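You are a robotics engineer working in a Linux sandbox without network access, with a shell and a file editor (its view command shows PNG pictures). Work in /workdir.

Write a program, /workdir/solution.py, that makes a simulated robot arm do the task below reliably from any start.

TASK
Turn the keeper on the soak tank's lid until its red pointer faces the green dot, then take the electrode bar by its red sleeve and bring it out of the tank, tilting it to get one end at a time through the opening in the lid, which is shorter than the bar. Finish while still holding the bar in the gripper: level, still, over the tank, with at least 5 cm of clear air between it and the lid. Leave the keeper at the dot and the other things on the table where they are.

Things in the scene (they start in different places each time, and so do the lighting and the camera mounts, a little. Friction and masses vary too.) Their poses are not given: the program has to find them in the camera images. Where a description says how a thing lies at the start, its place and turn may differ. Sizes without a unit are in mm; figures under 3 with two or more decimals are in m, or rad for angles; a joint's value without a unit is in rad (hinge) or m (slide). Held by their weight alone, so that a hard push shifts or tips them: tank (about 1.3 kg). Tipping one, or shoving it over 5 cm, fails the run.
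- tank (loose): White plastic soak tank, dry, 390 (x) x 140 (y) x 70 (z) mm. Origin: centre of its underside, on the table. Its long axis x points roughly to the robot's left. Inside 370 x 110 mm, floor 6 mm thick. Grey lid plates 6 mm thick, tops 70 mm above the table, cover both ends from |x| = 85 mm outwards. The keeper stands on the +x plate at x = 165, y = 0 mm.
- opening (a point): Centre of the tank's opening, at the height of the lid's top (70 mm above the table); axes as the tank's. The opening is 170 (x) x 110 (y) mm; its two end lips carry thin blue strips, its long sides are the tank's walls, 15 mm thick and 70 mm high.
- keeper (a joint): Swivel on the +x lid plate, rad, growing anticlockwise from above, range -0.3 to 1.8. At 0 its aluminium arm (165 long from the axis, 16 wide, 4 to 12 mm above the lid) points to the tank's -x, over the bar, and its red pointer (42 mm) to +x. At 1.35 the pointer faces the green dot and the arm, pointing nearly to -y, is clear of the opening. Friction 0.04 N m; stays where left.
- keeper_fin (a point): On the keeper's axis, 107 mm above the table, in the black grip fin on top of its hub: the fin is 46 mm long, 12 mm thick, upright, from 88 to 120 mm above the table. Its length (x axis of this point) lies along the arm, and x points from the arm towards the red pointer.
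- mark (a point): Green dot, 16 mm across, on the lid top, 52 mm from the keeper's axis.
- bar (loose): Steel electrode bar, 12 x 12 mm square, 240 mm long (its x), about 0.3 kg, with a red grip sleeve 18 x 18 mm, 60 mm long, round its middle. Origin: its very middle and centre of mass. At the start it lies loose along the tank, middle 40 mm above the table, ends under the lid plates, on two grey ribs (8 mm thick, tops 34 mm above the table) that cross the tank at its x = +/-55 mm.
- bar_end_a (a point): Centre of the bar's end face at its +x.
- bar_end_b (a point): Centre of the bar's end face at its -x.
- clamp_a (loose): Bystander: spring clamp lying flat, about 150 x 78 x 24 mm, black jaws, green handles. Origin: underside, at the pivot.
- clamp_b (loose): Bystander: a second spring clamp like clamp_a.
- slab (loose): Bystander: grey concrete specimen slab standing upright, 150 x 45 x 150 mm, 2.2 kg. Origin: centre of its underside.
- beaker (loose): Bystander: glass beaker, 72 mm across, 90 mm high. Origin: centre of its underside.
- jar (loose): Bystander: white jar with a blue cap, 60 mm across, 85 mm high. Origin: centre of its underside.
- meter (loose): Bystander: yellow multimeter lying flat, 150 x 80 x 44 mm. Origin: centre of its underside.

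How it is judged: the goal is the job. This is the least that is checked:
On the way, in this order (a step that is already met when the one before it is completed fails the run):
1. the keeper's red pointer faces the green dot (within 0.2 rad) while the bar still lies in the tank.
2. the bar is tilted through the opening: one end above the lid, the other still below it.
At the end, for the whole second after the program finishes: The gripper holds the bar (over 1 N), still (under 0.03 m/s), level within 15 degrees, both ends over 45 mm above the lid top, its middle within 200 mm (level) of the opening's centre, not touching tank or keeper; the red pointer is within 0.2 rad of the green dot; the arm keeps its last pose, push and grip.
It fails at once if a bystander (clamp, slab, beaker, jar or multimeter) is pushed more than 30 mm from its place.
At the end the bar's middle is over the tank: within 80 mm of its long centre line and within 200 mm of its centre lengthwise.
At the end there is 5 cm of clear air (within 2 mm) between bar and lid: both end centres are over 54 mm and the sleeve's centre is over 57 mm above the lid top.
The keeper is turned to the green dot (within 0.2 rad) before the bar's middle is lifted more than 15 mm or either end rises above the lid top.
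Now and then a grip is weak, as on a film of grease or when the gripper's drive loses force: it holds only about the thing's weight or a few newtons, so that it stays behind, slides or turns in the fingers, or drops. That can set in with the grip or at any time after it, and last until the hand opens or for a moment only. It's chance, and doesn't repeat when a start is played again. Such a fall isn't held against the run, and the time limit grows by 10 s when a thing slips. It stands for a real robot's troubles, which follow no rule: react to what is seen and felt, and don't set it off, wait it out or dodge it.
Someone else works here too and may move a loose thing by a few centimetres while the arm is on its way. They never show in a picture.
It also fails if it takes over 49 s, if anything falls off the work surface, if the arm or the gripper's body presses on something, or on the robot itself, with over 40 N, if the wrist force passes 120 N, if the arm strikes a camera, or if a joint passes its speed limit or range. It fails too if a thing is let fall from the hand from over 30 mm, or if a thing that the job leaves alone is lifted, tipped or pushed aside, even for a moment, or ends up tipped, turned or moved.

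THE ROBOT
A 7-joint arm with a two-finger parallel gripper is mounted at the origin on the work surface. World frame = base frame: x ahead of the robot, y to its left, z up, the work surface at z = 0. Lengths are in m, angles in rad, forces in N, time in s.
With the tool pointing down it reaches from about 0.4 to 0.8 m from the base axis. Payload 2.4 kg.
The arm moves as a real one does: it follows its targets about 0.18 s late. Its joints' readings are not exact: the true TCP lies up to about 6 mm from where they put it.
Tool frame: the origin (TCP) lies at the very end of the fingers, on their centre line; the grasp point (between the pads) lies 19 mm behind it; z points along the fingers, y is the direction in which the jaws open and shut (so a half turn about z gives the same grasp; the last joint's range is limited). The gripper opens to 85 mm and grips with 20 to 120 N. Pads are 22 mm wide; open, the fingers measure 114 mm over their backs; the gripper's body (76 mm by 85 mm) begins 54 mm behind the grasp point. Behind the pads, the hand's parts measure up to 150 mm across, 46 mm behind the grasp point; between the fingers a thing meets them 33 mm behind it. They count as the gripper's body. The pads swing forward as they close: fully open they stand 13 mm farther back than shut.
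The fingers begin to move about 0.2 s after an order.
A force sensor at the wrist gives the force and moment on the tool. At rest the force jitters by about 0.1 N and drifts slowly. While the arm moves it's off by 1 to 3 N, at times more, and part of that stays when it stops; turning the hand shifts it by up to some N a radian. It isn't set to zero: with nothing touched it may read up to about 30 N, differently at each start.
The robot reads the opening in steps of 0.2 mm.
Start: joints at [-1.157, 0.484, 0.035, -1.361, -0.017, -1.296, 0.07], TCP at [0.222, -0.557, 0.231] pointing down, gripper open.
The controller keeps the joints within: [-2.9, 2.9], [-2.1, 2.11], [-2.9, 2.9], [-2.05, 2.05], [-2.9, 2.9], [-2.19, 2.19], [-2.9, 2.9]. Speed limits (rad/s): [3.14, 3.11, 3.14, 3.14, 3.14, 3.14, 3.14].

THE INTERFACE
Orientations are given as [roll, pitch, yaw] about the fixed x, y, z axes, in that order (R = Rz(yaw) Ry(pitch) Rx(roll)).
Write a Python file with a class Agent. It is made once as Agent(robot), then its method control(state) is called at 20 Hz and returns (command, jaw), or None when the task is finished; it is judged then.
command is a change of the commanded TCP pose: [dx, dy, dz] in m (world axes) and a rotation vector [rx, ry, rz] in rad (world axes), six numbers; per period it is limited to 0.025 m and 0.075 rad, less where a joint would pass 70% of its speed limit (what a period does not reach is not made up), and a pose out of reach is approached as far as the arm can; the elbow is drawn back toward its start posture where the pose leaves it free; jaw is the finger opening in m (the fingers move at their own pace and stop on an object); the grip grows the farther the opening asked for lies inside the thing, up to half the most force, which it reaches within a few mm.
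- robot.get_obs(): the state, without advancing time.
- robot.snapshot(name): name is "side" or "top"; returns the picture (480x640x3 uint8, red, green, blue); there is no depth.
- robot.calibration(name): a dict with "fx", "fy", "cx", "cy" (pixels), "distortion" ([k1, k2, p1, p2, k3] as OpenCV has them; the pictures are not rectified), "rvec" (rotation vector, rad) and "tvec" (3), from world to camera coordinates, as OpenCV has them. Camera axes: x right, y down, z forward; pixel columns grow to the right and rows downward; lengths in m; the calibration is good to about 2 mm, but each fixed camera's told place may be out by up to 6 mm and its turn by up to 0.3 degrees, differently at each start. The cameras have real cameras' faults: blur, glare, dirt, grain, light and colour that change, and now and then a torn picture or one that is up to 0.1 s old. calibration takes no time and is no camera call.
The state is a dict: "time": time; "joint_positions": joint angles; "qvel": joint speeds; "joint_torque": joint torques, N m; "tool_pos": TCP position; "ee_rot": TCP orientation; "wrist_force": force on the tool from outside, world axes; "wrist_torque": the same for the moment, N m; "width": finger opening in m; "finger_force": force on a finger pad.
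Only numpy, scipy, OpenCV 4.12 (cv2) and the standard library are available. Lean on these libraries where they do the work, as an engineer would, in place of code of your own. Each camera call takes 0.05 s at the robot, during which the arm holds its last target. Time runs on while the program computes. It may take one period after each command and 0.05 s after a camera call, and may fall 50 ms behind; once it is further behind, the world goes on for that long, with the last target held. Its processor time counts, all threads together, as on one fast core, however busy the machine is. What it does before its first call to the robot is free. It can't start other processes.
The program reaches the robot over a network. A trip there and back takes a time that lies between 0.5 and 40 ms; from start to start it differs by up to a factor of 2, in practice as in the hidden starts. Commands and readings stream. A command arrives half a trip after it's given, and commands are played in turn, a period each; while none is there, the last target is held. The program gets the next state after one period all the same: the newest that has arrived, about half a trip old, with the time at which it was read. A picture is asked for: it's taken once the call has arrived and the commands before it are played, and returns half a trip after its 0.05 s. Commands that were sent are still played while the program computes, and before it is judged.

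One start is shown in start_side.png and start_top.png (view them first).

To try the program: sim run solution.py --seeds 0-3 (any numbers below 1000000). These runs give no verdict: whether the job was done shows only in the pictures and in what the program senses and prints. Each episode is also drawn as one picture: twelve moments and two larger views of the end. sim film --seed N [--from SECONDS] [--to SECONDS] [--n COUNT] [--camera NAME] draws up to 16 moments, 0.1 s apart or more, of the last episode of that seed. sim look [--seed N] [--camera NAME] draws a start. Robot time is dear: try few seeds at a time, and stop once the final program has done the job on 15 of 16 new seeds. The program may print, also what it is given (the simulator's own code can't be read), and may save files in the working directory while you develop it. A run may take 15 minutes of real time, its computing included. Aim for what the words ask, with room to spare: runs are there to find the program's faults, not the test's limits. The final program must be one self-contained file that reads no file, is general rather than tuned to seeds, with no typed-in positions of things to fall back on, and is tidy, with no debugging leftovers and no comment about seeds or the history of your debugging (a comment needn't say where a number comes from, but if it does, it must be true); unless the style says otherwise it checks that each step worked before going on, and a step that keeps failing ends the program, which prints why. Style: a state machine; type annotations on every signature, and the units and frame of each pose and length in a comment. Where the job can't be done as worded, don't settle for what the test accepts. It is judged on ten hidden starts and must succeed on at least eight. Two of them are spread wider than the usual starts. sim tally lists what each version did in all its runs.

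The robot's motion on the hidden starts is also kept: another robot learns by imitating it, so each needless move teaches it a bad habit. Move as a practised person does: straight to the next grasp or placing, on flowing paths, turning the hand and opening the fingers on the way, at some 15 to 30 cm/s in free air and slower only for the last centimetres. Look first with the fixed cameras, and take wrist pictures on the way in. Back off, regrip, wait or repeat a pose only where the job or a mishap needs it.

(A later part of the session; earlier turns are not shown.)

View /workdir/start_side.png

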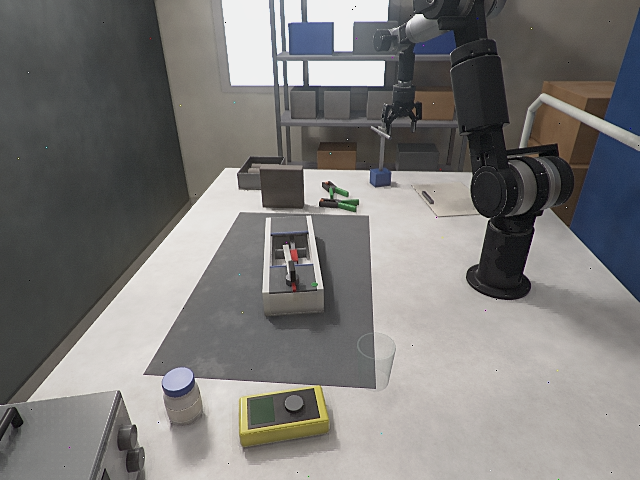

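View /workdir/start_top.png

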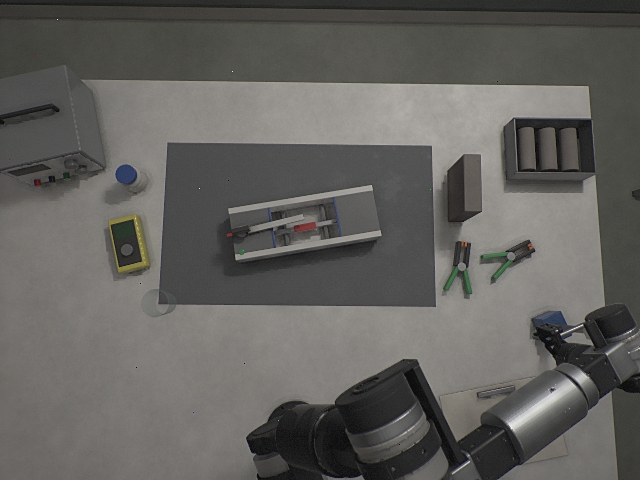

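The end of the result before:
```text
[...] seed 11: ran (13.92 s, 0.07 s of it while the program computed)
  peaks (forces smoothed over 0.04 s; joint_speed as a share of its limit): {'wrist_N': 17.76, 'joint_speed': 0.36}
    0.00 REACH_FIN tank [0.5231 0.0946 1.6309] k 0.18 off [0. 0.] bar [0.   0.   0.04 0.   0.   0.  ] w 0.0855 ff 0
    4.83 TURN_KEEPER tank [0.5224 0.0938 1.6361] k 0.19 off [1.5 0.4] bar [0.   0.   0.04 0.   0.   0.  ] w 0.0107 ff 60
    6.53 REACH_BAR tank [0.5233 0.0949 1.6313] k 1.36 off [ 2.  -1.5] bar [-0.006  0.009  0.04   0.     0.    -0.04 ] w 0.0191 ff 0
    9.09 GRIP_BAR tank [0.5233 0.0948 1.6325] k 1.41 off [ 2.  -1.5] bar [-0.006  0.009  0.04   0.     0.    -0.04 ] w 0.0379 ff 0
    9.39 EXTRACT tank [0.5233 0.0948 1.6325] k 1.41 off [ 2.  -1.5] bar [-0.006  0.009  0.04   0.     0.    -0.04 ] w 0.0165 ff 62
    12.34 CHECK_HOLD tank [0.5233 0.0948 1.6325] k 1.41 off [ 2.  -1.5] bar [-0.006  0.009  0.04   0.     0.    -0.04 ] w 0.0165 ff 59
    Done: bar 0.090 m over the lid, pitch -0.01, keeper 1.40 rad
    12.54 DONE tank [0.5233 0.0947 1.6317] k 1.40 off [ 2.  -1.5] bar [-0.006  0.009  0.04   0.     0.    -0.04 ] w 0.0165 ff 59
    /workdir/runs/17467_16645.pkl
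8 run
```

```bash
cd /workdir; cat > inj.sh <<'E'
# name seed step tick nticks jaw
cat dev.py > inj_$1.py; cat >> inj_$1.py <<P
class Agent(Agent):
    left=None
    def hook(s,st,out):
        if s.left is None and s.step is Step.$3 and s.ticks>=$4: s.left=$5; print('INJECT',round(st['time'],2))
        if s.left and out is not None:
            s.left-=1
            if $6<0: s.tank=s.tank+[0.025,-0.02,0.08]; return out
            return out[0],$6
        return out
P
sim run inj_$1.py --seeds $2 | grep -v -e '_FIN tank' -e 'KEEPER tank' -e printed | sed 's/ off .*bar/ bar/' > inj_$1.txt
E
sh inj.sh a 0 EXTRACT 16 6 0.026; sh inj.sh b 1 EXTRACT 33 6 0.026;  sh inj.sh c 2 EXTRACT 50 6 0.026; sh inj.sh d 3 EXTRACT 24 6 0.026; cat inj_[abcd].txt
```

```text
seed 0: ran (19.21 s, 0.07 s of it while the program computed)
  peaks (forces smoothed over 0.04 s; joint_speed as a share of its limit): {'wrist_N': 16.92, 'joint_speed': 0.36}
    6.38 REACH_BAR tank [ 0.54   -0.0191  1.1521] k 1.35 bar [0.004 0.008 0.04  0.    0.    0.025] w 0.0191 ff 0
    8.88 GRIP_BAR tank [ 0.54   -0.0191  1.1525] k 1.39 bar [0.004 0.008 0.04  0.    0.    0.025] w 0.0379 ff 0
    9.18 EXTRACT tank [ 0.54   -0.0191  1.1525] k 1.39 bar [0.004 0.008 0.04  0.    0.    0.025] w 0.0165 ff 62
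    INJECT 9.98
    10.3 s, EXTRACT: the grip on the bar has failed; trying again
    10.28 SET_DOWN tank [ 0.54   -0.0191  1.1525] k 1.39 bar [0.004 0.008 0.04  0.    0.    0.025] w 0.0255 ff 0
    10.78 RELEASE_BAR tank [ 0.54   -0.0191  1.1525] k 1.39 bar [0.004 0.008 0.04  0.    0.    0.025] w 0.0159 ff 60
    11.08 STAND_BACK tank [ 0.54   -0.0191  1.1525] k 1.39 bar [0.004 0.008 0.04  0.    0.    0.025] w 0.0266 ff 0
    12.83 REACH_BAR tank [ 0.54   -0.0191  1.1524] k 1.37 bar [ 0.043  0.     0.042  0.    -0.022  0.024] w 0.0379 ff 0
    14.98 GRIP_BAR tank [ 0.5402 -0.019   1.1545] k 1.39 bar [ 0.043  0.     0.042  0.    -0.022  0.024] w 0.0379 ff 0
    15.28 EXTRACT tank [ 0.5402 -0.019   1.1545] k 1.39 bar [ 0.043  0.     0.042  0.    -0.022  0.024] w 0.0166 ff 61
    17.63 CHECK_HOLD tank [ 0.5402 -0.019   1.1545] k 1.39 bar [ 0.043  0.     0.042  0.    -0.022  0.024] w 0.0165 ff 59
    Done: bar 0.090 m over the lid, pitch 0.02, keeper 1.39 rad
    17.83 DONE tank [ 0.5399 -0.0191  1.1532] k 1.39 bar [ 0.043  0.     0.042  0.    -0.022  0.024] w 0.0165 ff 59
    /workdir/runs/17536_23855.pkl
seed 0 drawn, picture: /workdir/pics/film_27_0.png
1 run
seed 1: ran (25.27 s, 0.11 s of it while the program computed)
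  peaks (forces smoothed over 0.04 s; joint_speed as a share of its limit): {'wrist_N': 17.56, 'joint_speed': 0.36}
    6.83 REACH_BAR tank [0.6447 0.1002 1.6435] k 1.37 bar [-0.003 -0.002  0.04   0.     0.    -0.004] w 0.0191 ff 0
    9.39 GRIP_BAR tank [0.6446 0.1005 1.6434] k 1.41 bar [-0.003 -0.002  0.04   0.     0.    -0.004] w 0.0379 ff 0
    9.69 EXTRACT tank [0.6446 0.1005 1.6434] k 1.41 bar [-0.003 -0.002  0.04   0.     0.    -0.004] w 0.0165 ff 62
    INJECT 11.34
    11.6 s, EXTRACT: the grip on the bar has failed; trying again
    11.64 SET_DOWN tank [0.6446 0.1005 1.6434] k 1.41 bar [-0.003 -0.002  0.04   0.     0.    -0.004] w 0.0255 ff 0
    12.04 RELEASE_BAR tank [0.6446 0.1005 1.6434] k 1.41 bar [-0.003 -0.002  0.04   0.     0.    -0.004] w 0.0139 ff 59
    12.34 STAND_BACK tank [0.6446 0.1005 1.6434] k 1.41 bar [-0.003 -0.002  0.04   0.     0.    -0.004] w 0.0246 ff 0
    14.09 REACH_BAR tank [0.6447 0.1003 1.6434] k 1.39 bar [ 0.025 -0.002  0.05   0.     0.227  0.019] w 0.0379 ff 0
    16.25 GRIP_BAR tank [0.6446 0.1006 1.6431] k 1.41 bar [ 0.025 -0.002  0.05   0.     0.227  0.019] w 0.0379 ff 0
    16.55 EXTRACT tank [0.6446 0.1006 1.6431] k 1.41 bar [ 0.025 -0.002  0.05   0.     0.227  0.019] w 0.0165 ff 61
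    17.2 s, EXTRACT: the grip on the bar has failed; trying again
    17.20 SET_DOWN tank [0.6446 0.1006 1.6431] k 1.41 bar [ 0.025 -0.002  0.05   0.     0.227  0.019] w 0.0174 ff 14
    17.55 RELEASE_BAR tank [0.6446 0.1006 1.6431] k 1.41 bar [ 0.025 -0.002  0.05   0.     0.227  0.019] w 0.0146 ff 61
    17.85 STAND_BACK tank [0.6446 0.1006 1.6431] k 1.41 bar [ 0.025 -0.002  0.05   0.     0.227  0.019] w 0.0253 ff 0
    19.60 REACH_BAR tank [0.6447 0.1004 1.6435] k 1.40 bar [ 0.024 -0.001  0.05   0.     0.227  0.029] w 0.0379 ff 0
    21.70 GRIP_BAR tank [0.6446 0.1005 1.6434] k 1.41 bar [ 0.024 -0.001  0.05   0.     0.227  0.029] w 0.0379 ff 0
    22.00 EXTRACT tank [0.6446 0.1005 1.6434] k 1.41 bar [ 0.024 -0.001  0.05   0.     0.227  0.029] w 0.0165 ff 61
    23.70 CHECK_HOLD tank [0.6446 0.1005 1.6434] k 1.41 bar [ 0.024 -0.001  0.05   0.     0.227  0.029] w 0.0165 ff 60
    Done: bar 0.087 m over the lid, pitch -0.00, keeper 1.42 rad
    23.90 DONE tank [0.6445 0.1007 1.6429] k 1.42 bar [ 0.024 -0.001  0.05   0.     0.227  0.029] w 0.0165 ff 60
    /workdir/runs/17602_25042.pkl
seed 1 drawn, picture: /workdir/pics/film_28_1.png
1 run
seed 2: ran (20.02 s, 0.06 s of it while the program computed)
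  peaks (forces smoothed over 0.04 s; joint_speed as a share of its limit): {'wrist_N': 16.5, 'joint_speed': 0.36}
    6.73 REACH_BAR tank [0.5388 0.0678 1.546 ] k 1.36 bar [ 0.002  0.004  0.04   0.     0.    -0.051] w 0.0204 ff 0
    9.36 GRIP_BAR tank [0.5386 0.0681 1.5494] k 1.39 bar [ 0.002  0.004  0.04   0.     0.    -0.051] w 0.0379 ff 0
    9.66 EXTRACT tank [0.5386 0.0681 1.5494] k 1.39 bar [ 0.002  0.004  0.04   0.     0.    -0.051] w 0.0165 ff 62
    INJECT 12.16
    12.5 s, EXTRACT: the grip on the bar has failed; trying again
    12.46 SET_DOWN tank [0.5386 0.0681 1.5494] k 1.39 bar [ 0.002  0.004  0.04   0.     0.    -0.051] w 0.0253 ff 0
    12.86 STAND_BACK tank [0.5386 0.0681 1.5494] k 1.39 bar [ 0.002  0.004  0.04   0.     0.    -0.051] w 0.0015 ff 0
    14.26 REACH_BAR tank [0.5386 0.0682 1.5483] k 1.37 bar [ 0.024  0.001  0.049  0.     0.229 -0.081] w 0.0379 ff 0
    16.44 GRIP_BAR tank [0.5386 0.0683 1.5484] k 1.39 bar [ 0.024  0.001  0.049  0.     0.229 -0.081] w 0.0379 ff 0
    16.74 EXTRACT tank [0.5386 0.0683 1.5484] k 1.39 bar [ 0.024  0.001  0.049  0.     0.229 -0.081] w 0.0165 ff 61
    18.44 CHECK_HOLD tank [0.5386 0.0683 1.5484] k 1.39 bar [ 0.024  0.001  0.049  0.     0.229 -0.081] w 0.0165 ff 59
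    Done: bar 0.088 m over the lid, pitch 0.05, keeper 1.39 rad
    18.64 DONE tank [0.5385 0.0683 1.5488] k 1.39 bar [ 0.024  0.001  0.049  0.     0.229 -0.081] w 0.0165 ff 59
    /workdir/runs/17638_26404.pkl
seed 2 drawn, picture: /workdir/pics/film_29_2.png
1 run
seed 3: ran (19.55 s, 0.07 s of it while the program computed)
  peaks (forces smoothed over 0.04 s; joint_speed as a share of its limit): {'wrist_N': 14.99, 'joint_speed': 0.36}
    6.45 REACH_BAR tank [0.573  0.0334 1.6929] k 1.33 bar [-0.007 -0.002  0.04   0.     0.    -0.042] w 0.0204 ff 0
    9.02 GRIP_BAR tank [0.573  0.0331 1.6939] k 1.34 bar [-0.007 -0.002  0.04   0.     0.    -0.042] w 0.0379 ff 0
    9.32 EXTRACT tank [0.573  0.0331 1.6939] k 1.34 bar [-0.007 -0.002  0.04   0.     0.    -0.042] w 0.0165 ff 62
    INJECT 10.52
    10.8 s, EXTRACT: the grip on the bar has failed; trying again
    10.82 SET_DOWN tank [0.573  0.0331 1.6939] k 1.34 bar [-0.007 -0.002  0.04   0.     0.    -0.042] w 0.0255 ff 0
    11.22 RELEASE_BAR tank [0.573  0.0331 1.6939] k 1.34 bar [-0.007 -0.002  0.04   0.     0.    -0.042] w 0.0152 ff 59
    11.52 STAND_BACK tank [0.573  0.0331 1.6939] k 1.34 bar [-0.007 -0.002  0.04   0.     0.    -0.042] w 0.0259 ff 0
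    13.22 REACH_BAR tank [0.573  0.0334 1.6937] k 1.36 bar [ 0.046 -0.001  0.043  0.    -0.02   0.01 ] w 0.0379 ff 0
    15.38 GRIP_BAR tank [0.5731 0.0331 1.6944] k 1.34 bar [ 0.046 -0.001  0.043  0.    -0.02   0.01 ] w 0.0379 ff 0
    15.68 EXTRACT tank [0.5731 0.0331 1.6944] k 1.34 bar [ 0.046 -0.001  0.043  0.    -0.02   0.01 ] w 0.0165 ff 61
    17.98 CHECK_HOLD tank [0.5731 0.0331 1.6944] k 1.34 bar [ 0.046 -0.001  0.043  0.    -0.02   0.01 ] w 0.0165 ff 59
    Done: bar 0.088 m over the lid, pitch 0.02, keeper 1.35 rad
    18.18 DONE tank [0.5729 0.0331 1.6937] k 1.35 bar [ 0.046 -0.001  0.043  0.    -0.02   0.01 ] w 0.0165 ff 59
    /workdir/runs/17675_27592.pkl
seed 3 drawn, picture: /workdir/pics/film_30_3.png
1 run
```

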